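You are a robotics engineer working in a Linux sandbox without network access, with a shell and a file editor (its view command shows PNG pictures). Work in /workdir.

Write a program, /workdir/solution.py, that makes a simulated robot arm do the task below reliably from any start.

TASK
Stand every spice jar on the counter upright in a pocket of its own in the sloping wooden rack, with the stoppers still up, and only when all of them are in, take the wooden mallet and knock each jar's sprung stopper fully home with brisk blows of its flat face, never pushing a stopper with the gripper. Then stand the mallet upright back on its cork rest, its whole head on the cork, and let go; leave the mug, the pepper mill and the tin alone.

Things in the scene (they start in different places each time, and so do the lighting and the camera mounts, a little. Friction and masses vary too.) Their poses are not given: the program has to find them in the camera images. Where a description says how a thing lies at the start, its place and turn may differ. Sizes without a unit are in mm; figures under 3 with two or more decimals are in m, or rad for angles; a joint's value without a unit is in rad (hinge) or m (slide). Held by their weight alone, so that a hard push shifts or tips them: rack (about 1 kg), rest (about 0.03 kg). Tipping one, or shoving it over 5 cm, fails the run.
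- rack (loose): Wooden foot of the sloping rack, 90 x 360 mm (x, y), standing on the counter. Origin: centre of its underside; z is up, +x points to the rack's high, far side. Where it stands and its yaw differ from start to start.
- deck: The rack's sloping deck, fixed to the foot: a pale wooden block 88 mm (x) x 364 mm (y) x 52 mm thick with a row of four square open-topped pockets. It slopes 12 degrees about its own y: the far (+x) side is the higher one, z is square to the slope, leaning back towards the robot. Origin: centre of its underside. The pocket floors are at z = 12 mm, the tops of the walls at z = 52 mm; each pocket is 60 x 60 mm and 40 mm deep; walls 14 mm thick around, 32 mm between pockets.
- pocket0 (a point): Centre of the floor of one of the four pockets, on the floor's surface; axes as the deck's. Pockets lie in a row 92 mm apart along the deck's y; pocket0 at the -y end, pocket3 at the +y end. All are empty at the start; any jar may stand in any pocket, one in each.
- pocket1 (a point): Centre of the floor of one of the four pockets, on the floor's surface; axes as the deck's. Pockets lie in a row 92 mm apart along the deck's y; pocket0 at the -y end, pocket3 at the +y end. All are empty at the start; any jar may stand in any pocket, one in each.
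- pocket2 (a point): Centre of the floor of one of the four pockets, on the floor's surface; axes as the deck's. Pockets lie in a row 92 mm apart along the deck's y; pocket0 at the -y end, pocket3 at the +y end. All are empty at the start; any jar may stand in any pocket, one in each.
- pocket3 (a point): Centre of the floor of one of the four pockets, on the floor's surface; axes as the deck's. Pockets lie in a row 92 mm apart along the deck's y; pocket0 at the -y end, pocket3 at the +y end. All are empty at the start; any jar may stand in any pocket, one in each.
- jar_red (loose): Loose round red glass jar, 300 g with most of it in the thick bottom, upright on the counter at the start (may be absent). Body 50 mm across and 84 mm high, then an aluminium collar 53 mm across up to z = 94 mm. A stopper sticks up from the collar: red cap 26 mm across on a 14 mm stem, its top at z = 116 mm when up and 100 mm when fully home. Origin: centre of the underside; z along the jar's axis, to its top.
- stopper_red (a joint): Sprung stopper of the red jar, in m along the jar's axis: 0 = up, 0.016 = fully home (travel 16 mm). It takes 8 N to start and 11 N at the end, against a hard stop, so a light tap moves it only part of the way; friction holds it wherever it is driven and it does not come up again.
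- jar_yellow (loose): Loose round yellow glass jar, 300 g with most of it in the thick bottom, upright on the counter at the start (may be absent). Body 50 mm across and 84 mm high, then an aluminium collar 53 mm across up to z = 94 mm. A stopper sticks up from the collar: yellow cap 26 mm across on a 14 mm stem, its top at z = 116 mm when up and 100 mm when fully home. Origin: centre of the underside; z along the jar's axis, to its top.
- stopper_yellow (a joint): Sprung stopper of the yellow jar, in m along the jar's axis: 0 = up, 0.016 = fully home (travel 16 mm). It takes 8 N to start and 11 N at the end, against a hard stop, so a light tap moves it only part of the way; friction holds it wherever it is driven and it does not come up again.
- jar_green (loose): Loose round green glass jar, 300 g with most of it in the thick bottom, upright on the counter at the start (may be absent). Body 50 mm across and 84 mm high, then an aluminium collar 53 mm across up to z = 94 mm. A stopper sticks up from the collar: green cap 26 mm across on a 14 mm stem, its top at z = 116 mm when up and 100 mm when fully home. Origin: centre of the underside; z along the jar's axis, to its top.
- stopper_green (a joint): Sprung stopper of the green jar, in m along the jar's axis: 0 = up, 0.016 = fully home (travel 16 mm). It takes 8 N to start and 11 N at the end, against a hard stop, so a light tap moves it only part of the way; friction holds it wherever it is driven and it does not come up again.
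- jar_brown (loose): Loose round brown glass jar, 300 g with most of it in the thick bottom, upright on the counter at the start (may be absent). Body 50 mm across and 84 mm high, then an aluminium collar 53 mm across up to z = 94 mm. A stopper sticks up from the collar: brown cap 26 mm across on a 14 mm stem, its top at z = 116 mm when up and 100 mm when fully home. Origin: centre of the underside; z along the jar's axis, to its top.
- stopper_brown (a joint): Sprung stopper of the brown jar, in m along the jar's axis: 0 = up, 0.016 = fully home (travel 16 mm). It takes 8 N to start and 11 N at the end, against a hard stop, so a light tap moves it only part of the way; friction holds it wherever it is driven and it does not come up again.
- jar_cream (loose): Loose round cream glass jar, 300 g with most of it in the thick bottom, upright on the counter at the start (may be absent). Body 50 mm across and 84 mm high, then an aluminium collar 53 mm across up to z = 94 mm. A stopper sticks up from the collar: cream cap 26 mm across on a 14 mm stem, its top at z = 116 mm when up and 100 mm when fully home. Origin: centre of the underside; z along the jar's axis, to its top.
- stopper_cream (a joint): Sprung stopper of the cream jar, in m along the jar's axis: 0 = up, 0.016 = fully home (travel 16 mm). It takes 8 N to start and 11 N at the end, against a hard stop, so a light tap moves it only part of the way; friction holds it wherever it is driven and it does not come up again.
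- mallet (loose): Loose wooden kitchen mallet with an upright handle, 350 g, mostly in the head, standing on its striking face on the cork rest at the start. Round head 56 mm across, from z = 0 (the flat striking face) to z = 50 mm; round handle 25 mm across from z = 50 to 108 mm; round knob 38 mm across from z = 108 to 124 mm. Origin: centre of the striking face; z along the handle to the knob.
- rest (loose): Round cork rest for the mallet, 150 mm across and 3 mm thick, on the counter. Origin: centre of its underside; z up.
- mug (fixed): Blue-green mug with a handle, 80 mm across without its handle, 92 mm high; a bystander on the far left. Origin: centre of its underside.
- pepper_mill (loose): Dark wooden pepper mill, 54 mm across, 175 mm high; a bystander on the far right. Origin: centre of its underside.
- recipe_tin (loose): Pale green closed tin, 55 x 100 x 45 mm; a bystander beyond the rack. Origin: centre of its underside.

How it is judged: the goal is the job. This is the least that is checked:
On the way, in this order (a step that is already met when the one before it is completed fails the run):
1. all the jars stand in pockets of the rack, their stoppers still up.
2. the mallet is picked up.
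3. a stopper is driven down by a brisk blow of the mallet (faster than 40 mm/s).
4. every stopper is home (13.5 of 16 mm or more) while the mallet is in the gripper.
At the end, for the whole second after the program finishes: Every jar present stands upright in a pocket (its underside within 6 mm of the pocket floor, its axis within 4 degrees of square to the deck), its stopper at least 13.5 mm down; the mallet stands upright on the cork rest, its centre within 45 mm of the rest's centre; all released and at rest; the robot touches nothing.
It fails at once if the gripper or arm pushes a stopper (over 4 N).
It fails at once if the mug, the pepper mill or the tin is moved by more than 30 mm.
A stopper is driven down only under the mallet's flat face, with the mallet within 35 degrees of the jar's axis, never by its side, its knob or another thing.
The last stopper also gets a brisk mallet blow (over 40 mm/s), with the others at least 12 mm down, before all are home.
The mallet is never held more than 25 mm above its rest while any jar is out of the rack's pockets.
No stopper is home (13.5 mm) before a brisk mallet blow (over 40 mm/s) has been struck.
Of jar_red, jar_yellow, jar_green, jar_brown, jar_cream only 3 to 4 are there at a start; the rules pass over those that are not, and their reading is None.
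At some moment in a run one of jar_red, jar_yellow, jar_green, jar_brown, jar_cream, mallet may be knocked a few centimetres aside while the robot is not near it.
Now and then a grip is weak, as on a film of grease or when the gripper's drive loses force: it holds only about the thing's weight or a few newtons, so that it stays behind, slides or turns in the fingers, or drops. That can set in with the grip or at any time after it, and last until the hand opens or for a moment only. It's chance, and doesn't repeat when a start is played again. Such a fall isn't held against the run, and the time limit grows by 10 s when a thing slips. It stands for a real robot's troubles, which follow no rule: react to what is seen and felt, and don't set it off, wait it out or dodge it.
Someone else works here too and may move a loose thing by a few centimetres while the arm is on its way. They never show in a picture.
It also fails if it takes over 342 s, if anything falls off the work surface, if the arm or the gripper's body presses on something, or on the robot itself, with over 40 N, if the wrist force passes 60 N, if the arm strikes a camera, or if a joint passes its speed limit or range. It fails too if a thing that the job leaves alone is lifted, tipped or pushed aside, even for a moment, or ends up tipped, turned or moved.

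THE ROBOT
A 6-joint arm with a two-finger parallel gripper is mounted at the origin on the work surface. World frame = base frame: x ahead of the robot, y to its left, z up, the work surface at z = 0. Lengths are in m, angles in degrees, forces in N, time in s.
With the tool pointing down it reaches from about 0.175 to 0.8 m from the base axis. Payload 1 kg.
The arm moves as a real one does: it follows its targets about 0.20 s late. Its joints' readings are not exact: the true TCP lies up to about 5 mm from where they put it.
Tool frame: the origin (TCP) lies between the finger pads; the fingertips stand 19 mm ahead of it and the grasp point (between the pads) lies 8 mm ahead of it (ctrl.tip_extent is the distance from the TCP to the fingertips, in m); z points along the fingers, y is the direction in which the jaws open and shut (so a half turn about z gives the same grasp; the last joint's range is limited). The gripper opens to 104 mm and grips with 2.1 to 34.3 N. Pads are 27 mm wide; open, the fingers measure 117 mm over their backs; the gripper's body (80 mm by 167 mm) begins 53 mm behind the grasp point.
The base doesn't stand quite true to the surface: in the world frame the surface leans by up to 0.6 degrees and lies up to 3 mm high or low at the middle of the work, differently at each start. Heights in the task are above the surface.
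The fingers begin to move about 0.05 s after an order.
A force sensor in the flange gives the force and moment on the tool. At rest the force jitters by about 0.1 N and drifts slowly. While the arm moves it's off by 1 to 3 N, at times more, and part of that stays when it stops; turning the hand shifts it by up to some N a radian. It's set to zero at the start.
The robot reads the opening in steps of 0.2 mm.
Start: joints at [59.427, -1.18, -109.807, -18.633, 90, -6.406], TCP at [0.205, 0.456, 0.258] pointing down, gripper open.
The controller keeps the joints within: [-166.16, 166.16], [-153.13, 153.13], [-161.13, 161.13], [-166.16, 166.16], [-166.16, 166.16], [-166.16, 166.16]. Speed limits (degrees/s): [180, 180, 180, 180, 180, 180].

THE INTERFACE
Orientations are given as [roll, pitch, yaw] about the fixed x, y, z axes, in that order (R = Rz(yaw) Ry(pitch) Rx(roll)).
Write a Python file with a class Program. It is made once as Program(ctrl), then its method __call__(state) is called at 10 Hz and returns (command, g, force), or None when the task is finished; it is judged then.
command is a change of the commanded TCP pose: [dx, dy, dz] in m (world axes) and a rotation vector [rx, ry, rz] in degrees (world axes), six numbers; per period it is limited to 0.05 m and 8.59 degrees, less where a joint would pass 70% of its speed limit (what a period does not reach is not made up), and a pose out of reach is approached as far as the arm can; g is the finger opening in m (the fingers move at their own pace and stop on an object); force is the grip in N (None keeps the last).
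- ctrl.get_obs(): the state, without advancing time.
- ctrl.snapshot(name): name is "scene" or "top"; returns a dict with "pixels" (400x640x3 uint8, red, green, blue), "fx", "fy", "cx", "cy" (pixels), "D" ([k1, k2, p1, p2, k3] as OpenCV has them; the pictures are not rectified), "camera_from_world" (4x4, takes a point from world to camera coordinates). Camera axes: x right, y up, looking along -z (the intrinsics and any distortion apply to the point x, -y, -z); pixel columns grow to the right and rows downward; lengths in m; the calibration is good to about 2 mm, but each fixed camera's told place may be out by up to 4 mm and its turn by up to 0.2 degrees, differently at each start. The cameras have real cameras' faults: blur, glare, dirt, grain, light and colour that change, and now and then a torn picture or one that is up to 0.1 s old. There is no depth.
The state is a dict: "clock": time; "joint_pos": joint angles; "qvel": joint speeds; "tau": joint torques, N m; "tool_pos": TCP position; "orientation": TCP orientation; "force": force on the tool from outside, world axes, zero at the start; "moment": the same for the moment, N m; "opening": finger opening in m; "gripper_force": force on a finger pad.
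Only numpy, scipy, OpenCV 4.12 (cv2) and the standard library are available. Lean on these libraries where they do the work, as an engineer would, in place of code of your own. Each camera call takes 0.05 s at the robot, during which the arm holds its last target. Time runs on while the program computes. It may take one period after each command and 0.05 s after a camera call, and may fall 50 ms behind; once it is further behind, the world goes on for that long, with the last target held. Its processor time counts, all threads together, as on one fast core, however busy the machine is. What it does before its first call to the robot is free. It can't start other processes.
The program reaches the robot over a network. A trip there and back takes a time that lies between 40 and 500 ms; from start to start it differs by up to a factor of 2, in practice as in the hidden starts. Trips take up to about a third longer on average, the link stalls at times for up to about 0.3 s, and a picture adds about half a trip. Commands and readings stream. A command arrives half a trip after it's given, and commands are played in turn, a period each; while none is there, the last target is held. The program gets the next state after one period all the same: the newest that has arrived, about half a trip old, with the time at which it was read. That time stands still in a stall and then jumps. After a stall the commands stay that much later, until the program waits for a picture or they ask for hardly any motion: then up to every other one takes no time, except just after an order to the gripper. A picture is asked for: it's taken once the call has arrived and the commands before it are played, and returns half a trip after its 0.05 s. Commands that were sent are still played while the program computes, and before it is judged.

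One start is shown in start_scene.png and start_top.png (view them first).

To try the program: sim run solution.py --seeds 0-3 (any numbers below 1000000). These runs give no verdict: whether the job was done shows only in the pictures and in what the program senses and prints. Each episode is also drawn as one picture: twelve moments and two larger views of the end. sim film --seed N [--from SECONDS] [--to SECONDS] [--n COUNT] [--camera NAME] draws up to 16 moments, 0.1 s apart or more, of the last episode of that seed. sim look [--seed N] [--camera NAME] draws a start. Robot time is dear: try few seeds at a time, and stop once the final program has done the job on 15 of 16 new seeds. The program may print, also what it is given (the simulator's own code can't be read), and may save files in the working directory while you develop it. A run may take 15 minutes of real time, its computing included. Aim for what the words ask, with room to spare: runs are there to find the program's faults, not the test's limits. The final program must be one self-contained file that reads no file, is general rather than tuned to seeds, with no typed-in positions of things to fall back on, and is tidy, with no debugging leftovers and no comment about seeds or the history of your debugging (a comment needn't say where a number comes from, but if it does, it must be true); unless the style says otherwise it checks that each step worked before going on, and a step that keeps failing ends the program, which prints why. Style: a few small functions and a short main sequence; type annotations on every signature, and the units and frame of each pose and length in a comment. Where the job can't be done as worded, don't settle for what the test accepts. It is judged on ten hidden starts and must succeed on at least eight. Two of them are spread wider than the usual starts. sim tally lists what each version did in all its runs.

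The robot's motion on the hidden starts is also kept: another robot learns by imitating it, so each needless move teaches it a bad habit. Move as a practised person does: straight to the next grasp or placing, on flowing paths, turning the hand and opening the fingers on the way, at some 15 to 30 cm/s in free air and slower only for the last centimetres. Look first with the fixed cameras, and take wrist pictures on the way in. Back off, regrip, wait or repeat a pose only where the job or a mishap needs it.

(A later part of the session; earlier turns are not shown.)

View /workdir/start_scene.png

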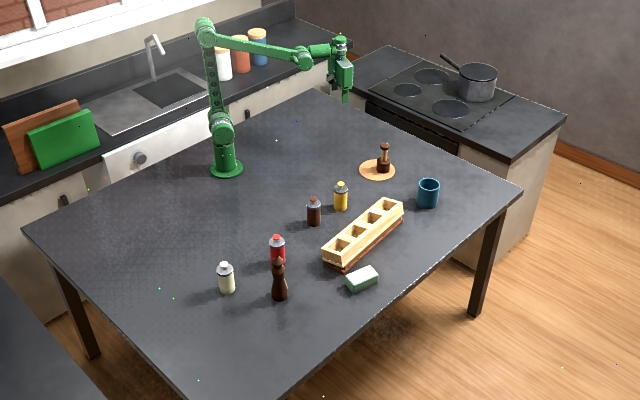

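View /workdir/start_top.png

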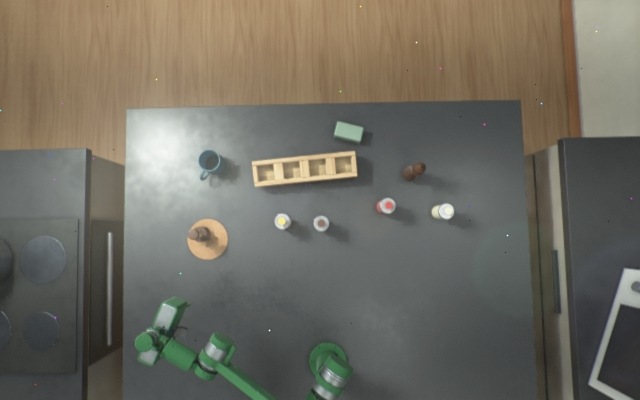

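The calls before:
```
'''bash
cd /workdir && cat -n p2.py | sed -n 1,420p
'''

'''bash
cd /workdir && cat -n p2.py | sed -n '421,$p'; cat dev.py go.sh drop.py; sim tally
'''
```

```text
     1	
     2	
     3	# ---------------------------------------------------------------- what stands where
     4	# A post is an upright cylinder around something to keep clear of: x, y, radius, top (m, world).
     5	
     6	@dataclass(eq=False)
     7	class Thing:
     8	    shape: Shape
     9	    origin: Array  # m, world: centre of its underside
    10	    axis: Array = field(default_factory=UP.copy)  # world
    11	    fit: float = 0.0  # how well it matched when it was found
    12	    clarity: float = 0.0  # the same in the scene camera alone
    13	
    14	    @property
    15	    def model(self) -> Model:
    16	        return stack_model(self.shape, self.axis)
    17	
    18	    @property
    19	    def lying(self) -> bool:
    20	        return self.axis[2] < 0.5
    21	
    22	    def point(self, along: float) -> Array:
    23	        """The point (m, world) so far along its axis."""
    24	        return self.origin + along * self.axis
    25	
    26	    def posts(self) -> Array:
    27	        lean = np.hypot(*self.axis[:2])
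    28	        return np.array([np.r_[self.point(along)[:2], radius, self.point(along)[2] + radius * lean]
    29	                         for radius, low, high in self.shape for along in ((low, high) if self.lying else (high,))])
    30	
    31	
    32	def sighted(views: Sequence[View], shape: Shape, origin: Array, axis: Array) -> Thing:
    33	    """A thing at this pose, with how well the top and scene views show it."""
    34	    model = stack_model(shape, axis)
    35	    return Thing(shape, origin, axis, quality(views, model, origin), quality(views[1:], model, origin))
    36	
    37	
    38	class Counter:
    39	    """The cameras and what they last showed."""
    40	
    41	    def __init__(self, ctrl: Any) -> None:
    42	        self.ctrl = ctrl
    43	        self.shifts = {"top": np.zeros(2), "scene": np.zeros(2)}  # pixels
    44	        self.first_views: Sequence[View] = ()  # from before anything was touched
    45	        self.deck = WORK_CENTRE + DECK_HEIGHT * UP  # m, world: centre of the deck's top
    46	        self.yaw = 0.0  # rad, of the deck
    47	        self.bystanders: list[Thing] = []
    48	        self.rest: Thing | None = None
    49	        self.mallet: Thing | None = None
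    50	        self.jars: list[Thing] = []  # those not yet in a pocket
    51	        self.jar_count = 0
    52	        self.filled: set[int] = set()  # pockets with a jar
    53	        self.knocked: set[int] = set()  # pockets whose jar's stopper is home
    54	        self.doubted = np.zeros(3)  # m, world: where a thing last failed to show under the hand
    55	
    56	    def look(self, camera: str, frames: int = 1) -> View:
    57	        shots = [self.ctrl.snapshot(camera) for _ in range(frames)]
    58	        if frames > 1:
    59	            shots[0] = {**shots[0], "pixels": np.median([shot["pixels"] for shot in shots], axis=0)}
    60	        return View(shots[0], self.shifts[camera])
    61	
    62	    @property
    63	    def normal(self) -> Array:
    64	        return deck_axes(self.yaw)[:, 2]
    65	
    66	    @property
    67	    def across(self) -> float:
    68	        """The hand's yaw (rad) with its jaws across the row of pockets."""
    69	        return self.yaw + np.pi / 2
    70	
    71	    def racked(self, pocket: int) -> Thing:
    72	        """A jar as it would stand in the middle of this pocket."""
    73	        axes = deck_axes(self.yaw)
    74	        return Thing(RACKED_JAR, self.deck + axes @ (0.0, POCKET_Y[pocket], -POCKET_DEPTH), axes[:, 2])
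    75	
    76	    def rack_posts(self) -> Array:
    77	        row = deck_axes(self.yaw)[:2, 1]
    78	        return np.array([np.r_[self.deck[:2] + y * row, 0.048, DECK_HEIGHT] for y in np.linspace(-0.15, 0.15, 7)])
    79	
    80	    def posts(self, but: Sequence[Thing | None] = (), also: Sequence[Thing] = ()) -> Array:
    81	        things = [*self.bystanders, self.mallet, *self.jars, *map(self.racked, self.filled), *also]
    82	        return np.vstack([self.rack_posts(), *(thing.posts() for thing in things if thing and thing not in but)])
    83	
    84	    def free_spot(self, near: Array, thing: Thing) -> Array:
    85	        """A clear place (m, world) for a thing, on the robot's side of the rack."""
    86	        places = near * (1, 1, 0) + grid(0.3, 0.3, 0.01)
    87	        reach = np.hypot(*places[:, :2].T)
    88	        good = ((room(places, self.posts([thing], [self.rest])) > 0.06) & (reach > 0.3) & (reach < 0.7)
    89	                & ((places - self.deck) @ deck_axes(self.yaw)[:, 0] < 0))
    90	        return places[np.argmin(np.linalg.norm(places - near, axis=1) + ~good)]
    91	
    92	    def find_rack(self, top: View, scene: View) -> None:
    93	        """Find the deck, and shift the scene camera's picture to agree with the top camera's."""
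    94	        half, turn = ((0.09, 0.09), 0.3) if self.jar_count else ((0.3, 0.36), 0.7)
    95	        deck, yaw = fit_rack(top, self.deck, self.yaw, half, turn)
    96	        if quality([top], rack_model(yaw), deck) < 0.4:
    97	            raise Lost("the rack is not to be seen")
    98	        self.deck, self.yaw = deck, yaw
    99	        if not self.jar_count:
   100	            shift = scene.project(fit_rack(scene, deck, yaw, (0.03, 0.03), 0.0)[0]) - scene.project(deck)
   101	            scene.centre += shift
   102	            self.shifts["scene"] += shift
   103	
   104	    def track_rack(self, top: View) -> None:
   105	        """Follow the deck, which a touch can shift; a far match must be clearly better than a near one."""
   106	        deck, yaw = fit_rack(top, self.deck, self.yaw, (0.06, 0.06), 0.16)
   107	        gain = quality([top], rack_model(yaw), deck) - quality([top], rack_model(self.yaw), self.deck)
   108	        note("rack", (deck - self.deck) * 1e3, round(np.degrees(yaw - self.yaw), 2), round(gain, 3))
   109	        if gain > (0.1 if np.linalg.norm(deck - self.deck) > 0.008 else -0.01):
   110	            self.deck, self.yaw = deck, yaw
   111	
   112	    def seated(self, views: Sequence[View], pocket: int) -> bool:
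   113	        """Whether a pocket shows a grey collar in place of wood, and not one raised onto its rim."""
   114	        jar = self.racked(pocket)
   115	        origin = refine(views, jar.model, jar.origin, 0.003, 0.003)
   116	        axes, turns = deck_axes(self.yaw), np.linspace(0, 2 * np.pi, 16)
   117	        ring = origin + np.c_[0.02 * np.cos(turns), 0.02 * np.sin(turns), np.full(16, 0.094)] @ axes.T
   118	        bare = WORK_CENTRE + grid(0.2, 0.4, 0.05)
   119	        now, empty = (np.median(view.tint(ring[None], 2)) - np.median(view.tint(bare[None], 2))
   120	                      for view in (views[0], self.first_views[0]))
   121	        raised = refine(views, jar.model, jar.point(POCKET_DEPTH), 0.015, 0.009)
   122	        fits = quality(views, jar.model, origin), quality(views, jar.model, raised)
   123	        note("seated", pocket, round(float(now / empty), 2), np.round(fits, 2), (origin - jar.origin) * 1e3)
   124	        return now < 0.6 * empty and fits[0] > max(0.28, fits[1] - 0.03)
   125	
   126	    def candidates(self, views: Sequence[View], shape: Shape, count: int, taken: Array,
   127	                   axis: Array = UP, tiles: Array | None = None) -> list[Thing]:
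   128	        """The best few matches of a shape with this axis; on the counter unless tiles are given."""
   129	        if tiles is None:
   130	            tiles = WORK_CENTRE + grid(WORK_HALF[0] - TILE / 2, WORK_HALF[1] - TILE / 2, TILE)
   131	            tiles[:, 2] = shape[0][0] * np.hypot(*axis[:2])
   132	        things = [sighted(views, shape, origin, axis) for origin in search(views, stack_model(shape, axis), tiles, taken, count)]
   133	        return sorted(things, key=lambda thing: -thing.fit)
   134	
   135	    def fallen(self, views: Sequence[View], shape: Shape) -> Thing:
   136	        """The best match of a shape lying on the counter or perched on the rack that is new there."""
   137	        def heading(angle: float) -> Array:
   138	            return np.array([np.cos(angle), np.sin(angle), 0.0])
   139	
   140	        taken, found = self.posts(), []
   141	        for angle in np.radians(np.arange(0, 360, 15)):
   142	            found += self.candidates(views, shape, 2, taken, heading(angle))
   143	        over_rack = np.c_[self.rack_posts()[::2, :2], np.full(4, DECK_HEIGHT - 0.006)]
   144	        tilts = [lean * heading(angle) for lean in (0.2, 0.45) for angle in np.radians(np.arange(0, 360, 45))]
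   145	        for tilt in (0 * UP, *tilts):
   146	            found += self.candidates(views, shape, 1, taken[len(self.rack_posts()):], unit(self.normal + tilt), over_rack)
   147	        best = max(found, key=lambda thing: thing.fit - 0.5 * max(0.0, quality(self.first_views, thing.model, thing.origin)))
   148	        for angle in np.radians((4, 4, -4, -4, 2, -2)):  # turn it about its middle while that fits better
   149	            axis = Rotation.from_rotvec(angle * UP).apply(best.axis)
   150	            origin = refine(views, stack_model(shape, axis), best.point(0.06) - 0.06 * axis, 0.003)
   151	            best = max(best, sighted(views, shape, origin, axis), key=lambda thing: thing.fit)
   152	        return best
   153	
   154	    def find_again(self, views: Sequence[View], shape: Shape, count: int, sure: float) -> list[Thing]:
   155	        """The `count` best matches; if the worst of them is not `sure`, that one may have fallen."""
   156	        things = self.candidates(views, shape, count, self.posts())
   157	        note("find", shape[0], [(round(t.fit, 2), t.origin) for t in things])
   158	        if things and things[-1].fit < sure:
   159	            other = self.fallen(views, shape)
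   160	            note("fallen", other)
   161	            things[-1] = max(things[-1], other, key=lambda thing: thing.fit)
   162	        return things
   163	
   164	    def find_mill(self, views: Sequence[View]) -> Thing:
   165	        """The pepper mill is the tall brown thing that is none of the others."""
   166	        places = WORK_CENTRE + grid(*WORK_HALF, 0.008)
   167	        places = places[room(places, self.posts(also=[self.rest])) > 0.02]
   168	        column = places[:, None] + np.outer(np.linspace(0.03, 0.15, 5), UP)
   169	        brown = np.hstack([view.tint(column, 1) for view in views]).clip(0, 0.15)
   170	        return Thing(MILL, places[np.argmax(brown.mean(axis=1) + brown.min(axis=1))])
   171	
   172	    def first_survey(self, views: Sequence[View]) -> None:
   173	        """Find the things in turn, the plainest first, each clear of those found before."""
   174	        self.first_views, self.bystanders, self.jars, self.mallet = views, [], [], None
   175	        self.bystanders = self.candidates(views, MUG, 1, self.posts(also=[self.rest]))
   176	        jars = self.candidates(views, JAR, 5, self.posts(also=[self.rest]))
   177	        note("find", [(round(t.fit, 2), round(t.origin[2] * 1e3)) for t in jars])
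   178	        self.jars = [jar for jar in jars if jar.fit > 0.55]
   179	        self.bystanders.append(self.find_mill(views))
   180	        self.jars = [jar for jar in jars if room(jar.origin[None], self.bystanders[-1].posts())[0] > 0.02][:4]
   181	        self.jars = [jar for jar in self.jars if jar.fit > LEAST_FIT]
   182	        self.mallet, = self.candidates(views, MALLET, 1, self.posts())
   183	
   184	    def survey(self) -> None:
   185	        """Find everything afresh; the hand must be empty and out of the way."""
   186	        views = self.look("top", 3), self.look("scene")
   187	        self.find_rack(*views)
   188	        self.rest, = self.candidates(views, REST, 1, self.rack_posts())
   189	        if self.jar_count:
   190	            self.jars, self.filled = [], {pocket for pocket in range(4) if self.seated(views, pocket)}
   191	            self.knocked &= self.filled
   192	            jars = self.find_again(views, JAR, self.jar_count - len(self.filled), 0.6)
   193	            self.jars, self.mallet = [jar for jar in jars if jar.fit > LEAST_FIT], None
   194	            self.mallet, = self.find_again(views, MALLET, 1, 0.45)
   195	        else:
   196	            self.first_survey(views)
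   197	        seen = len(self.jars) + len(self.filled)
   198	        if seen < max(3, self.jar_count):
   199	            raise Lost(f"only {seen} jars are to be seen")
   200	        if min(self.mallet.fit, self.rest.fit) < 0.9 * LEAST_FIT:
   201	            raise Lost("the mallet or its rest is not to be seen")
   202	        self.jar_count = seen
   203	
   204	
   205	def follow(view: View, thing: Thing) -> bool:
   206	    """Update a thing that may have been moved a few centimetres; False if it doesn't show."""
   207	    before = quality([view], thing.model, thing.origin)
   208	    if before > 0.75 * thing.clarity:
   209	        return True
   210	    origin = refine([view], thing.model, thing.origin, 0.06)
   211	    after = quality([view], thing.model, origin)
   212	    note("follow", thing.shape[0], round(thing.clarity, 2), round(before, 2), round(after, 2), (origin - thing.origin) * 1e3)
   213	    if after > max(before + 0.12, 0.7 * thing.clarity, 0.3):
   214	        thing.origin, thing.clarity = origin, after
   215	        return True
   216	    return before > 0.5 * thing.clarity
   217	
   218	
   219	# ---------------------------------------------------------------- planning
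   220	# A pose is 6 numbers: the TCP (m, world), the lean of the hand from straight down as a horizontal
   221	# rotation vector (rad, world x and y), and its yaw (rad).
   222	
   223	def make_pose(tcp: Array, axis: Array, yaw: float) -> Array:
   224	    """Pose with the hand pointing down along `axis` (a world direction, upward)."""
   225	    return np.r_[tcp, unit(np.cross(UP, axis))[:2] * np.arccos(np.clip(axis[2], -1, 1)), yaw]
   226	
   227	
   228	def attitude(pose: Array) -> Rotation:
   229	    return Rotation.from_rotvec([*pose[3:5], 0.0]) * Rotation.from_euler("xz", [np.pi, pose[5]])
   230	
   231	
   232	def hand_axis(pose: Array) -> Array:
   233	    return attitude(pose).apply(-UP)
   234	
   235	
   236	def shifted(pose: Array, move: Array) -> Array:
   237	    """The pose moved by `move` (m, world)."""
   238	    return pose + np.r_[move, 0.0, 0.0, 0.0]
   239	
   240	
   241	def grasp_yaw(tcp: Array, posts: Array, wanted: float) -> tuple[float, float]:
   242	    """A yaw near `wanted` that leaves a downward hand room at `tcp`, and what it costs."""
   243	    yaws = wanted + np.radians(np.arange(-120, 121, 7.5))
   244	    yaws = yaws[np.abs(np.arctan2(tcp[1], tcp[0]) - yaws) < np.radians(155)][:, None]  # last joint's range
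   245	    dx, dy = (posts[:, :2] - tcp[:2]).T
   246	    x, y = dx * np.cos(yaws) + dy * np.sin(yaws), dx * np.sin(yaws) - dy * np.cos(yaws)
   247	    gap = np.full(len(yaws), 0.02)
   248	    for centre, half_x, half_y, lowest in HAND_BOXES:
   249	        beside = np.hypot((abs(x - centre) - half_x).clip(0), (abs(y) - half_y).clip(0)) - posts[:, 2]
   250	        gap = np.minimum(gap, np.maximum(beside, tcp[2] - lowest - posts[:, 3]).min(axis=1))
   251	    costs = 20 * (0.02 - gap) + 0.03 * abs(yaws[:, 0] - wanted)
   252	    return float(yaws[costs.argmin(), 0]), float(costs.min())
   253	
   254	
   255	def arch(start: Array, goal: Array, posts: Array, hang: float) -> list[tuple[float, float]]:
   256	    """Share of the way and height (m) of the corners of the lowest arch that clears the posts.
   257	
   258	    The path is that of the lowest carried point, `hang` below the TCP.
   259	    """
   260	    shares = np.linspace(0, 1, 31)
   261	    distance = cdist((start + shares[:, None] * (goal - start))[:, :2], posts[:, :2])
   262	    heights = np.zeros(len(shares))
   263	    for radius, above in ((0.028, 0.0), (0.05, hang - TIP), (0.085, hang + 0.03)):  # load, fingers, body
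   264	        needed, reach = posts[:, 3] + MARGIN - above, posts[:, 2] + radius + MARGIN
   265	        for end, point in ((0, start), (-1, goal)):
   266	            close, over = distance[end] < reach, point[2] + above > posts[:, 3] + 0.01
   267	            needed = np.where(close & over, np.minimum(needed, point[2]), needed)
   268	            reach = np.where(close & ~over, distance[end] - 0.002, reach)  # counts only where it gets nearer
   269	        heights = np.maximum(heights, (needed * (distance < reach)).max(axis=1))
   270	    heights[0], heights[-1] = start[2], goal[2]
   271	    corners, here = [], 0
   272	    while here < len(shares) - 1:  # upper convex hull
   273	        here += 1 + int(np.argmax((heights[here + 1:] - heights[here]) / (shares[here + 1:] - shares[here])))
   274	        corners.append((shares[here], heights[here]))
   275	    return corners
   276	
   277	
   278	def next_jar(counter: Counter, tcp: Array) -> tuple[Thing, int]:
   279	    """The jar and pocket to begin with, in the order that keeps grasps roomy and paths low and short."""
   280	    jars = counter.jars
   281	    free = sorted(set(range(4)) - counter.filled)
   282	    squares = [[np.sum((counter.racked(pocket).origin - jar.origin) ** 2) for pocket in free] for jar in jars]
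   283	    pockets = [free[i] for i in linear_sum_assignment(squares)[1]]
   284	
   285	    @cache
   286	    def cost(i: int, done: frozenset[int]) -> float:
   287	        posts = counter.posts([jars[k] for k in (i, *done)], [counter.racked(pockets[k]) for k in done])
   288	        corners = arch(jars[i].point(0.05), counter.racked(pockets[i]).point(0.06), posts, JAR_GRIP.hang)
   289	        return max(height for _, height in corners) + grasp_yaw(jars[i].point(JAR_GRIP.hang), posts, counter.across)[1]
   290	
   291	    def total(order: tuple[int, ...]) -> float:
   292	        starts = [tcp] + [counter.racked(pockets[i]).origin for i in order]
   293	        return sum(cost(i, frozenset(order[:n])) + 0.15 * np.linalg.norm(jars[i].origin - starts[n])
   294	                   for n, i in enumerate(order))
   295	
   296	    first = min(permutations(range(len(jars))), key=total)[0]
   297	    return jars[first], pockets[first]
   298	
   299	
   300	# ---------------------------------------------------------------- the arm
   301	
   302	@dataclass(frozen=True)
   303	class Grip:
   304	    hang: float  # m, from the thing's underside to the TCP
   305	    part: float  # m, from its underside to the middle of the part between the pads
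   306	    width: float  # m, of that part
   307	
   308	
   309	JAR_GRIP = Grip(0.090, 0.089, 0.053)  # on the collar, the palm 19 mm above the stopper
   310	MALLET_GRIP = Grip(0.116, 0.116, 0.038)  # on the knob
   311	
   312	
   313	class Arm:
   314	    """Turns paths into one command a period, and watches the load."""
   315	
   316	    def __init__(self, state: dict[str, Any]) -> None:
   317	        self.history = [state, state]  # the readings so far
   318	        self.pose = make_pose(state["tool_pos"], UP, np.radians(state["orientation"][2]))  # where it is sent
   319	        self.bias = np.zeros(3)  # m, world: the TCP as seen minus as read
   320	        self.command = np.zeros(6)
   321	        self.opening, self.grip = state["opening"], FIRM
   322	        self.way_out = self.pose[:3]  # m, world: the TCP rises to here before it goes sideways
   323	        self.load: Thing | None = None  # what is held, and where it was taken from
   324	        self.offset = np.zeros(3)  # m, tool frame: the load's underside
   325	        self.width = 0.0  # m, opening with the load
   326	        self.depth = 0.021  # m, that a blow is aimed past the hard stop, as the arm gives way
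   327	
   328	    @property
   329	    def state(self) -> dict[str, Any]:
   330	        return self.history[-1]
   331	
   332	    @property
   333	    def tcp(self) -> Array:
   334	        """Where the TCP was at the last reading (m, world)."""
   335	        return self.state["tool_pos"] + self.bias
   336	
   337	    def step(self, pose: Array) -> Steps:
   338	        turn = attitude(pose) * attitude(self.pose).inv()
   339	        self.command, self.pose = np.r_[pose[:3] - self.pose[:3], turn.as_rotvec(degrees=True)], pose
   340	        yield
   341	        if self.load and self.state["opening"] < self.width - 0.003:
   342	            stayed = np.linalg.norm(self.tcp - self.load.point(self.offset[2])) < 0.06
   343	            self.load = None
   344	            raise (Mishap if stayed else Lost)("the load slipped out of the fingers")
   345	
   346	    def move(self, *legs: tuple[Array, float], until: Callable[[], bool] | None = None) -> Steps:
   347	        """Flow through (pose, speed) legs with rounded corners; True if `until` ended it."""
   348	        poses = np.array([self.pose] + [pose for pose, _ in legs])
   349	        changes = np.diff(poses, axis=0)
   350	        times = np.maximum(np.linalg.norm(changes[:, :3], axis=1) / [speed for _, speed in legs],
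   351	                           np.linalg.norm(changes[:, 3:], axis=1) / TURN_RATE)
   352	        times = np.r_[0.0, np.cumsum(times + 1e-6)]
   353	        ticks = np.arange(-2, np.ceil(times[-1] / PERIOD) + 4) * PERIOD
   354	        path = [np.convolve(np.interp(ticks, times, each), (0.2, 0.3, 0.3, 0.2), "valid") for each in poses.T]
   355	        for pose in np.transpose(path):
   356	            yield from self.step(pose)
   357	            if until and until():
   358	                return True
   359	        return False
   360	
   361	    def wait_for(self, done: Callable[[], bool], periods: int = 12) -> Steps:
   362	        """Hold the pose until `done`; False if that doesn't come in so many periods."""
   363	        for _ in range(periods):
   364	            if done():
   365	                return True
   366	            yield from self.step(self.pose)
   367	        return done()
   368	
   369	    def arrived(self) -> bool:
   370	        elapsed = self.state["clock"] - self.history[-2]["clock"]
   371	        moved = np.linalg.norm(self.state["tool_pos"] - self.history[-2]["tool_pos"])
   372	        return moved < 0.03 * elapsed and np.linalg.norm(self.tcp - self.pose[:3]) < 0.01
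   373	
   374	    def weak(self) -> bool:
   375	        return self.load is not None and self.state["gripper_force"] < 0.65 * self.grip
   376	
   377	    def pressed(self, axis: Array, force: float) -> Callable[[], bool]:
   378	        """A test for a push on the hand along `axis` (world) of more than `force` from now on."""
   379	        before = self.state["force"]
   380	        return lambda: (self.state["force"] - before) @ axis > force
   381	
   382	    def back_off(self, why: str) -> Steps:
   383	        """Take the pressure off after an unwanted touch."""
   384	        back = self.tcp - self.pose[:3]
   385	        yield from self.move((shifted(self.pose, back + 0.005 * unit(back)), FAST))
   386	        raise Lost(why)
   387	
   388	    def travel(self, goal: Array, posts: Array, wary: bool = True) -> Steps:
   389	        """Take the way out, then arch over the posts to the goal. If wary, a weak grip ends it."""
   390	        def bumped() -> bool:
   391	            return np.linalg.norm(self.state["force"]) > 16.0
   392	
   393	        hang, axis = self.offset[2] if self.load else TIP, hand_axis(self.pose)
   394	        start = shifted(self.pose, max(0.0, (self.way_out - self.pose[:3]) @ axis) * axis)
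   395	        low, far = (pose[:3] - hang * hand_axis(pose) for pose in (start, goal))
   396	        legs = [(start, NEAR if self.load else FAST)]
   397	        for share, height in arch(low, far, posts, hang):
   398	            pose = start + share * (goal - start)
   399	            legs.append((shifted(pose, (height - low[2] - share * (far[2] - low[2])) * UP), FAST))
   400	        if (yield from self.move(*legs, until=lambda: bumped() or (wary and self.weak()))):
   401	            if bumped():
   402	                yield from self.back_off("the hand bumped into something")
   403	            raise Mishap("the grip has gone weak")
   404	        self.way_out = goal[:3] - UP
   405	
   406	    def reach_in(self, goal: Array) -> Steps:
   407	        """Go straight to a grasp with open fingers."""
   408	        self.way_out = goal[:3] + 0.075 * hand_axis(goal)
   409	        bumped = self.pressed(hand_axis(goal), 6.0)
   410	        yield from self.move((goal, NEAR), until=bumped)
   411	        yield from self.wait_for(lambda: bumped() or self.arrived())
   412	        if bumped():
   413	            yield from self.back_off("the fingers struck something on the way in")
   414	
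   415	    def holding_at(self, underside: Array, axis: Array, yaw: float) -> Array:
   416	        """The pose that puts the load's underside at this point (m, world)."""
   417	        pose = make_pose(underside, axis, yaw)
   418	        return shifted(pose, -attitude(pose).apply(self.offset))
   419	
   420	    def lower(self, goal: Array, beyond: float) -> Steps:
```

```text
   421	        """Lower the load along the hand's axis until it touches; returns the height above the goal (m).
   422	
   423	        Past the goal, for at most `beyond`, it goes straight down, so as not to shove the rack.
   424	        """
   425	        axis = hand_axis(goal)
   426	        gap = (self.pose[:3] - goal[:3]) @ axis
   427	        touched = self.pressed(axis, 3.5)
   428	        yield from self.move((shifted(goal, (gap - 0.003) * axis), SLOW), (shifted(goal, 0.003 * axis), SLOW),
   429	                             (shifted(goal, -beyond * UP), CREEP), until=touched)
   430	        yield from self.wait_for(lambda: touched() or self.arrived(), 5)
   431	        height = (self.tcp - goal[:3]) @ axis
   432	        note("lower", (self.tcp - goal[:3]) * 1e3, self.state["force"])
   433	        yield from self.step(shifted(goal, (height - 0.001) * axis))
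   434	        return height
   435	
   436	    def release(self) -> Steps:
   437	        self.load, self.opening = None, OPENING
   438	        self.way_out = self.pose[:3] + 0.075 * hand_axis(self.pose)
   439	        if not (yield from self.wait_for(lambda: self.state["opening"] > self.width + 0.004)):
   440	            raise Mishap("the fingers do not open")
   441	        self.grip = FIRM
   442	
   443	
   444	# ---------------------------------------------------------------- the job
   445	
   446	def look_at_hand(arm: Arm, counter: Counter, reach: float = 0.008) -> View:
   447	    """Take the place of the resting hand from a picture of the top camera."""
   448	    top, state = counter.look("top"), counter.ctrl.get_obs()
   449	    axes = Rotation.from_euler("xyz", state["orientation"], degrees=True).as_matrix()
   450	    seen = fit_hand(top, state["tool_pos"] + arm.bias, axes, reach)
   451	    if seen is not None:
   452	        arm.bias = seen - state["tool_pos"]
   453	    note("locate", seen is not None, arm.bias * 1e3, (state["tool_pos"] + arm.bias - arm.pose[:3]) * 1e3)
   454	    arm.pose = np.r_[state["tool_pos"] + arm.bias, arm.pose[3:]]
   455	    return top
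   456	
   457	
   458	def close_on(arm: Arm, counter: Counter, thing: Thing, grip: Grip) -> Steps:
   459	    """Close the fingers, and meanwhile see where between them the thing stands."""
   460	    arm.opening = grip.width - 0.007  # no further, so that they cannot snap shut on a stopper
   461	    yield from arm.step(arm.pose)
   462	    look_at_hand(arm, counter)
   463	    yield from arm.step(arm.pose)
   464	    gripped = yield from arm.wait_for(lambda: arm.state["gripper_force"] > 0.65 * arm.grip, 6)
   465	    note("closed", arm.state["opening"], arm.state["gripper_force"])
   466	    if abs(arm.state["opening"] - grip.width) > 0.004:
   467	        raise Lost(f"the fingers closed to {1000 * arm.state['opening']:.0f} mm")
   468	    arm.width = arm.state["opening"]
   469	    if not gripped:
   470	        yield from arm.release()
   471	        raise Mishap("the grip is weak")
   472	    arm.offset = attitude(arm.pose).inv().apply(thing.origin - arm.pose[:3]) * (1, 0, 1)  # the jaws centre it in y
   473	    arm.load = thing
   474	    arm.way_out = arm.pose[:3] + 0.05 * hand_axis(arm.pose)
   475	    note("offset", arm.offset * 1e3)
   476	
   477	
   478	def stand_up(arm: Arm, counter: Counter, thing: Thing, grip: Grip) -> Steps:
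   479	    """Pinch a lying thing by its top end and swing it up over the edge of its heavy bottom."""
   480	    radius, along = thing.shape[0][0], thing.axis
   481	    edge = thing.origin - radius * UP
   482	    bearing = np.arctan2(edge[1], edge[0])
   483	    yaw = bearing + (np.arctan2(along[1], along[0]) - bearing + np.pi / 2) % np.pi - np.pi / 2
   484	    arc = [make_pose(edge + grip.part * (np.cos(a) * along + np.sin(a) * UP)
   485	                     + radius * (np.cos(a) * UP - np.sin(a) * along) + PAD * UP, UP, yaw)
   486	           for a in np.linspace(0, np.pi / 2, 10)]
   487	    arm.opening, arm.grip = grip.width + 0.022, LOOSE
   488	    yield from arm.travel(shifted(arc[0], 0.075 * UP), counter.posts([thing]))
   489	    yield from arm.reach_in(arc[0])
   490	    yield from close_on(arm, counter, thing, grip)
   491	    yield from arm.move(*((pose, 0.1) for pose in arc))
   492	    yield from arm.wait_for(arm.arrived)
   493	    yield from arm.release()
   494	    thing.origin, thing.axis, thing.clarity = edge - radius * along, UP, 0.5
   495	
   496	
   497	def pick_up(arm: Arm, counter: Counter, thing: Thing, grip: Grip, check: Callable[[], View]) -> Steps:
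   498	    """Take a thing from above. `check` looks about on the way in and returns the scene camera's view."""
   499	    if thing.lying:
   500	        yield from stand_up(arm, counter, thing, grip)
   501	    elif np.linalg.norm(arm.pose[:3] - thing.point(grip.hang)) < 0.008 and arm.opening == OPENING:
   502	        yield from close_on(arm, counter, thing, grip)  # the open fingers are still around it
   503	        return
   504	    posts = counter.posts([thing])
   505	    yaw, _ = grasp_yaw(thing.point(grip.hang), posts, counter.across)
   506	    arm.opening, arm.grip = OPENING, FIRM
   507	    yield from arm.travel(make_pose(thing.point(thing.shape[-1][2] + TIP + 0.03), thing.axis, yaw), posts)
   508	    if not follow(check(), thing) and np.linalg.norm(thing.origin - counter.doubted) > 0.005:
   509	        counter.doubted = thing.origin
   510	        raise Lost("the thing to grasp is not where it was")
   511	    yaw, _ = grasp_yaw(thing.point(grip.hang), counter.posts([thing]), yaw)
   512	    goal = make_pose(thing.point(grip.hang), thing.axis, yaw)
   513	    above = shifted(goal, ((arm.pose[:3] - goal[:3]) @ thing.axis) * thing.axis)
   514	    if np.linalg.norm(above[:3] - arm.pose[:3]) > 0.008 or abs(yaw - arm.pose[5]) > 0.2:
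   515	        yield from arm.move((above, NEAR))
   516	    yield from arm.reach_in(goal)
   517	    yield from close_on(arm, counter, thing, grip)
   518	
   519	
   520	def set_down(arm: Arm, counter: Counter) -> Steps:
   521	    """Stand the load on the nearest clear place, to take it anew."""
   522	    thing = arm.load
   523	    underside = arm.pose[:3] + attitude(arm.pose).apply(arm.offset)
   524	    carried_off = np.linalg.norm((underside - thing.origin)[:2]) > 0.03 or thing.origin[2] > 0.02
   525	    spot = counter.free_spot(underside, thing) if carried_off else thing.origin
   526	    goal = arm.holding_at(spot, UP, arm.pose[5])
   527	    if underside[2] > spot[2] + 0.03:
   528	        arm.way_out = arm.pose[:3]
   529	        yield from arm.travel(shifted(goal, 0.02 * UP), counter.posts([thing]), wary=False)
   530	    thing.origin, thing.axis = spot, UP
   531	    yield from arm.lower(goal, 0.04 if carried_off and thing is counter.mallet else 0.002)  # a blow may have driven it up
   532	    yield from arm.release()
   533	
   534	
   535	def step_aside(arm: Arm, counter: Counter) -> Steps:
   536	    """Draw the hand back towards the base, out of the cameras' way."""
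   537	    arm.opening = OPENING
   538	    yield from arm.travel(make_pose(0.25 * unit(arm.pose[:3] * (1, 1, 0)) + 0.26 * UP, UP, arm.pose[5]), counter.posts())
   539	    yield from arm.wait_for(arm.arrived)
   540	
   541	
   542	def rim_side(arm: Arm, normal: Array) -> Array:
   543	    """Direction (world) from a held jar's axis to the rim it has just met, by the moment at the wrist."""
   544	    force, moment = (np.mean([state[key] for state in arm.history[-3:]], axis=0)
   545	                     - np.mean([state[key] for state in arm.history[-10:-6]], axis=0) for key in ("force", "moment"))
   546	    return unit(np.cross(normal, moment + LEVER * np.cross(normal, force)))
   547	
   548	
   549	def insert(arm: Arm, counter: Counter, pocket: int) -> Steps:
   550	    """Carry the held jar to a pocket and stand it on the floor there."""
   551	    aim = -0.002 * deck_axes(counter.yaw)[:, 0]  # m, world: towards the low wall, as the jar strays outward
   552	
   553	    def seat(height: float) -> Array:
   554	        return arm.holding_at(counter.racked(pocket).point(height) + aim, counter.normal, counter.across)
   555	
   556	    yield from arm.travel(seat(POCKET_DEPTH + 0.018), counter.posts([arm.load]))
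   557	    yield from arm.wait_for(arm.arrived)
   558	    counter.track_rack(look_at_hand(arm, counter))
   559	    for _ in range(4):
   560	        if (yield from arm.lower(seat(0.0), 0.009)) < POCKET_DEPTH - 0.012:
   561	            return
   562	        print("The jar met the rim of its pocket.")
   563	        yield from arm.step(arm.pose)
   564	        side = rim_side(arm, counter.normal)
   565	        note("side", side)
   566	        aim = aim - 0.005 * side
   567	        yield from arm.move((shifted(arm.pose, 0.008 * counter.normal), SLOW), (seat(POCKET_DEPTH + 0.014), SLOW))
   568	        yield from arm.wait_for(arm.arrived)
   569	        counter.track_rack(counter.look("top"))
   570	    arm.way_out = arm.pose[:3] + 0.01 * counter.normal
   571	    raise Mishap("the jar does not go into its pocket")
   572	
   573	
   574	def rack_jar(arm: Arm, counter: Counter) -> Steps:
   575	    """Take the next jar to its pocket."""
   576	    def check() -> View:
   577	        scene = counter.look("scene")
   578	        for other in (*counter.jars, counter.mallet):
   579	            if other is not jar:
   580	                follow(scene, other)
   581	        return scene
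   582	
   583	    jar, pocket = next_jar(counter, arm.pose[:3])
   584	    yield from pick_up(arm, counter, jar, JAR_GRIP, check)
   585	    yield from insert(arm, counter, pocket)
   586	    counter.jars.remove(jar)
   587	    counter.filled.add(pocket)
   588	    yield from arm.release()
   589	
   590	
   591	def check_racked(counter: Counter) -> View:
   592	    """Make sure that every jar is in a pocket; returns the scene camera's view."""
   593	    views = counter.look("top"), counter.look("scene")
   594	    counter.track_rack(views[0])
   595	    if not all([counter.seated(views, pocket) for pocket in counter.filled]):
   596	        raise Lost("a jar is not seated in its pocket")
   597	    if counter.jar_count < 4 and counter.candidates(views, JAR, 1, counter.posts())[0].fit > 0.55:
   598	        counter.jar_count += 1
   599	        raise Lost("one more jar stands on the counter")
   600	    return views[1]
   601	
   602	
   603	def blow(arm: Arm, raised: Array, struck: Array) -> Steps:
   604	    """Swing down to one pose and back to the other; returns the force (N) that the blow held."""
   605	    axis = hand_axis(raised)
   606	    forces, heights = [], []
   607	
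   608	    def record() -> bool:
   609	        forces.append(arm.state["force"] @ axis)
   610	        heights.append(arm.tcp @ axis)
   611	        return False
   612	
   613	    yield from arm.move((struck, FAST), until=record)
   614	    yield from arm.move((raised, FAST), until=record)
   615	    yield from arm.wait_for(lambda: record() or heights[-1] > min(heights) + 0.001)
   616	    note("blow", np.array(forces) - np.median(forces[:4]), round(1e3 * (min(heights) - raised[:3] @ axis + .15), 1), arm.depth)
   617	    return max(forces) - np.median(forces[:4])
   618	
   619	
   620	def knock(arm: Arm, counter: Counter, pocket: int, look: bool) -> Steps:
   621	    """Strike a stopper until a blow meets its hard stop."""
   622	    def face_at(height: float) -> Array:
   623	        return arm.holding_at(counter.racked(pocket).point(height), counter.normal, counter.across)
   624	
   625	    yield from arm.travel(face_at(0.150), counter.posts([arm.load]))
   626	    if look:
   627	        yield from arm.wait_for(arm.arrived)
   628	        top = look_at_hand(arm, counter)
   629	        counter.track_rack(top)
   630	        counter.rest.origin = refine([top], counter.rest.model, counter.rest.origin, 0.05)
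   631	    for _ in range(4):
   632	        force = yield from blow(arm, face_at(0.150), shifted(face_at(0.100), -arm.depth * UP))
   633	        if force < 6.0 or arm.weak():
   634	            raise Mishap("the mallet slides in the fingers")
   635	        arm.depth += np.clip((HOME_FORCE + 8.0 - force) / GIVE, -0.006, 0.006)
   636	        if force > HOME_FORCE:
   637	            counter.knocked.add(pocket)
   638	            return
   639	    raise Mishap("a stopper does not reach its stop")
   640	
   641	
   642	def return_mallet(arm: Arm, counter: Counter) -> Steps:
   643	    """Stand the mallet in the middle of its rest and draw the hand up."""
   644	    mallet, middle = counter.mallet, counter.rest.point(REST[0][2])
   645	    posts = counter.posts([mallet])
   646	    yaw, _ = grasp_yaw(middle + MALLET_GRIP.hang * UP, posts, arm.pose[5])
   647	    goal = arm.holding_at(middle, UP, yaw)
   648	    yield from arm.travel(shifted(goal, 0.025 * UP), posts, wary=False)
   649	    mallet.origin, mallet.axis = middle, UP
   650	    yield from arm.lower(goal, 0.04)
   651	    yield from arm.release()
   652	    yield from arm.move((shifted(arm.pose, 0.09 * UP), FAST))
   653	    yield from arm.wait_for(arm.arrived)
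   654	    if not (follow(counter.look("scene"), mallet) and mallet_at_rest(counter)):
   655	        raise Lost("the mallet is not seen standing on its rest")
   656	
   657	
   658	def mallet_at_rest(counter: Counter) -> bool:
   659	    mallet = counter.mallet
   660	    return mallet.axis[2] > 0.99 and np.linalg.norm(mallet.origin - counter.rest.origin) < 0.035
   661	
   662	
   663	def work(arm: Arm, counter: Counter) -> Steps:
   664	    """Do what is left of the job."""
   665	    while counter.jars:
   666	        yield from rack_jar(arm, counter)
   667	    if counter.knocked == counter.filled and mallet_at_rest(counter):
   668	        return
   669	    yield from pick_up(arm, counter, counter.mallet, MALLET_GRIP, lambda: check_racked(counter))
   670	    pockets = sorted(counter.filled - counter.knocked, reverse=True)
   671	    for pocket in pockets:
   672	        yield from knock(arm, counter, pocket, look=pocket == pockets[0])
   673	    yield from return_mallet(arm, counter)
   674	
   675	
   676	def job(arm: Arm, counter: Counter) -> Steps:
   677	    """The main sequence; after a mishap it goes on from how things then stand."""
   678	    lost = True
   679	    for _ in range(MAX_MISHAPS):
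   680	        try:
   681	            if arm.load:
   682	                yield from set_down(arm, counter)
   683	            if lost:
   684	                if counter.jar_count:
   685	                    yield from step_aside(arm, counter)
   686	                counter.survey()
   687	                look_at_hand(arm, counter, 0.014)
   688	                lost = False
   689	            yield from work(arm, counter)
   690	            print("Done: the jars are racked, their stoppers home, and the mallet is on its rest.")
   691	            return
   692	        except Mishap as why:
   693	            print(f"Mishap at {arm.state['clock']:.1f} s: {why}.")
   694	            lost = lost or isinstance(why, Lost)
   695	    print(f"Giving up after {MAX_MISHAPS} mishaps.")
   696	
   697	
   698	class Program:
   699	    def __init__(self, ctrl: Any) -> None:
   700	        cv2.setNumThreads(1)
   701	        self.counter = Counter(ctrl)
   702	        self.arm: Arm | None = None
   703	        self.steps: Steps | None = None
   704	
   705	    def __call__(self, state: dict[str, Any]) -> tuple[Array, float, float] | None:
   706	        if self.arm is None:
   707	            self.arm = Arm(state)
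   708	            self.steps = job(self.arm, self.counter)
   709	        self.arm.history.append(state)
   710	        try:
   711	            next(self.steps)
   712	        except StopIteration:
   713	            return None
   714	        return self.arm.command, self.arm.opening, self.arm.grip


import pickle, time, traceback
np.set_printoptions(precision=3, suppress=True, linewidth=250)
NOTES=[]; NOW=[0]
def note(*a): NOTES.append('%.1f '%NOW[0]+' '.join(map(str,a)))
class Spy:
    def __init__(s,c): s.c=c; s.shots=[]
    def snapshot(s,n):
        x=s.c.snapshot(n); s.shots.append((n,x,s.c.get_obs())); return x
    def get_obs(s): return s.c.get_obs()
Base=Program
class Program(Base):
    def __init__(s,c):
        s.spy=Spy(c); s.log=[]; Base.__init__(s,s.spy)
    def __call__(s,st):
        NOW[0]=st['clock']
        try: r=Base.__call__(s,st)
        except Exception: traceback.print_exc(); print(traceback.format_exc()); r=None
        g=s.steps; names=[]
        while g is not None and hasattr(g,'gi_code'): names.append(g.gi_code.co_name); g=g.gi_yieldfrom
        s.log.append(dict(st,cmd=s.arm.pose[:3]-s.arm.bias,pose=s.arm.pose,g=s.arm.opening,tag='/'.join(names[1:-1])))
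        if r is None:
            f='/workdir/data/e%d.pkl'%int(time.time()*1e6); pickle.dump((s.log,s.spy.shots,NOTES),open(f,'wb')); print(f)
        return r
#!/bin/bash
# usage: go.sh seeds [extra.py]
cd /workdir; cat p1.py p2.py dev.py $2 > run.py; sim run run.py --seeds $1 > run.log
python3 - <<'P'
import re,os
t=open('run.log').read()
for b in re.split(r'(?m)^(?=seed \d+:)',t):
    m=re.match(r'seed (\d+):',b);f=re.search(r'/workdir/data/e\d+.pkl',b)
    if m and f: os.rename(f[0],f'data/r{m[1]}.pkl')
print(re.sub(r'(?m)^ +/workdir/data/e.*\n|^  printed:\n','',t).replace("peaks (forces smoothed over 0.04 s; joint_speed as a share of its limit): ",""))
P

DROPS={'n':0}
_step=Arm.step
def step(self,pose):
    tag=[]; g=PROG[0].steps
    if self.load is not None and self.grip==FIRM and not self.load.lying:
        d=np.linalg.norm((self.tcp-self.load.origin)[:2]); key='m' if self.load.shape is MALLET else 'j'
        if d>{'m':.12,'j':.07}[key] and DROPS.get(key,0)<{'m':1,'j':2}[key]:
            DROPS[key]=DROPS.get(key,0)+1; print('DROP',key,self.state['clock'],self.tcp)
            o=self.opening; self.opening=self.width+.004
            yield from _step(self,pose); yield from _step(self,pose); self.opening=o; self.dropped=True
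            return
    yield from _step(self,pose)
Arm.step=step
PROG=[]
B2=Program
class Program(B2):
    def __init__(s,c): B2.__init__(s,c); PROG.append(s)
version 1, cap.py: 22 runs, on seeds 0-19; peak wrist force 0 N, highest fall 0 mm, largest shift of a thing to be left alone 0 mm
version 2, e1.py: 1 runs, on seeds 4; peak wrist force 12 N, highest fall 0 mm, largest shift of a thing to be left alone 0 mm
version 3, e2.py: 1 runs, on seeds 7; peak wrist force 2 N, highest fall 0 mm, largest shift of a thing to be left alone 0 mm
version 4, run.py: 9 runs, on seeds 4-12; peak wrist force 20 N, highest fall 0 mm, largest shift of a thing to be left alone 0 mm
version 5, run.py: 4 runs, on seeds 11-14; peak wrist force 18 N, highest fall 0 mm, largest shift of a thing to be left alone 0 mm
version 6, run.py: 8 runs, on seeds 5-12; peak wrist force 23 N, highest fall 0 mm, largest shift of a thing to be left alone 0 mm
version 7, run.py: 4 runs, on seeds 0-3; peak wrist force 11 N, highest fall 0 mm, largest shift of a thing to be left alone 0 mm
version 8, run.py: 4 runs, on seeds 20-23; peak wrist force 20 N, highest fall 102 mm, largest shift of a thing to be left alone 175 mm
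The program as it stands hasn't run.
```

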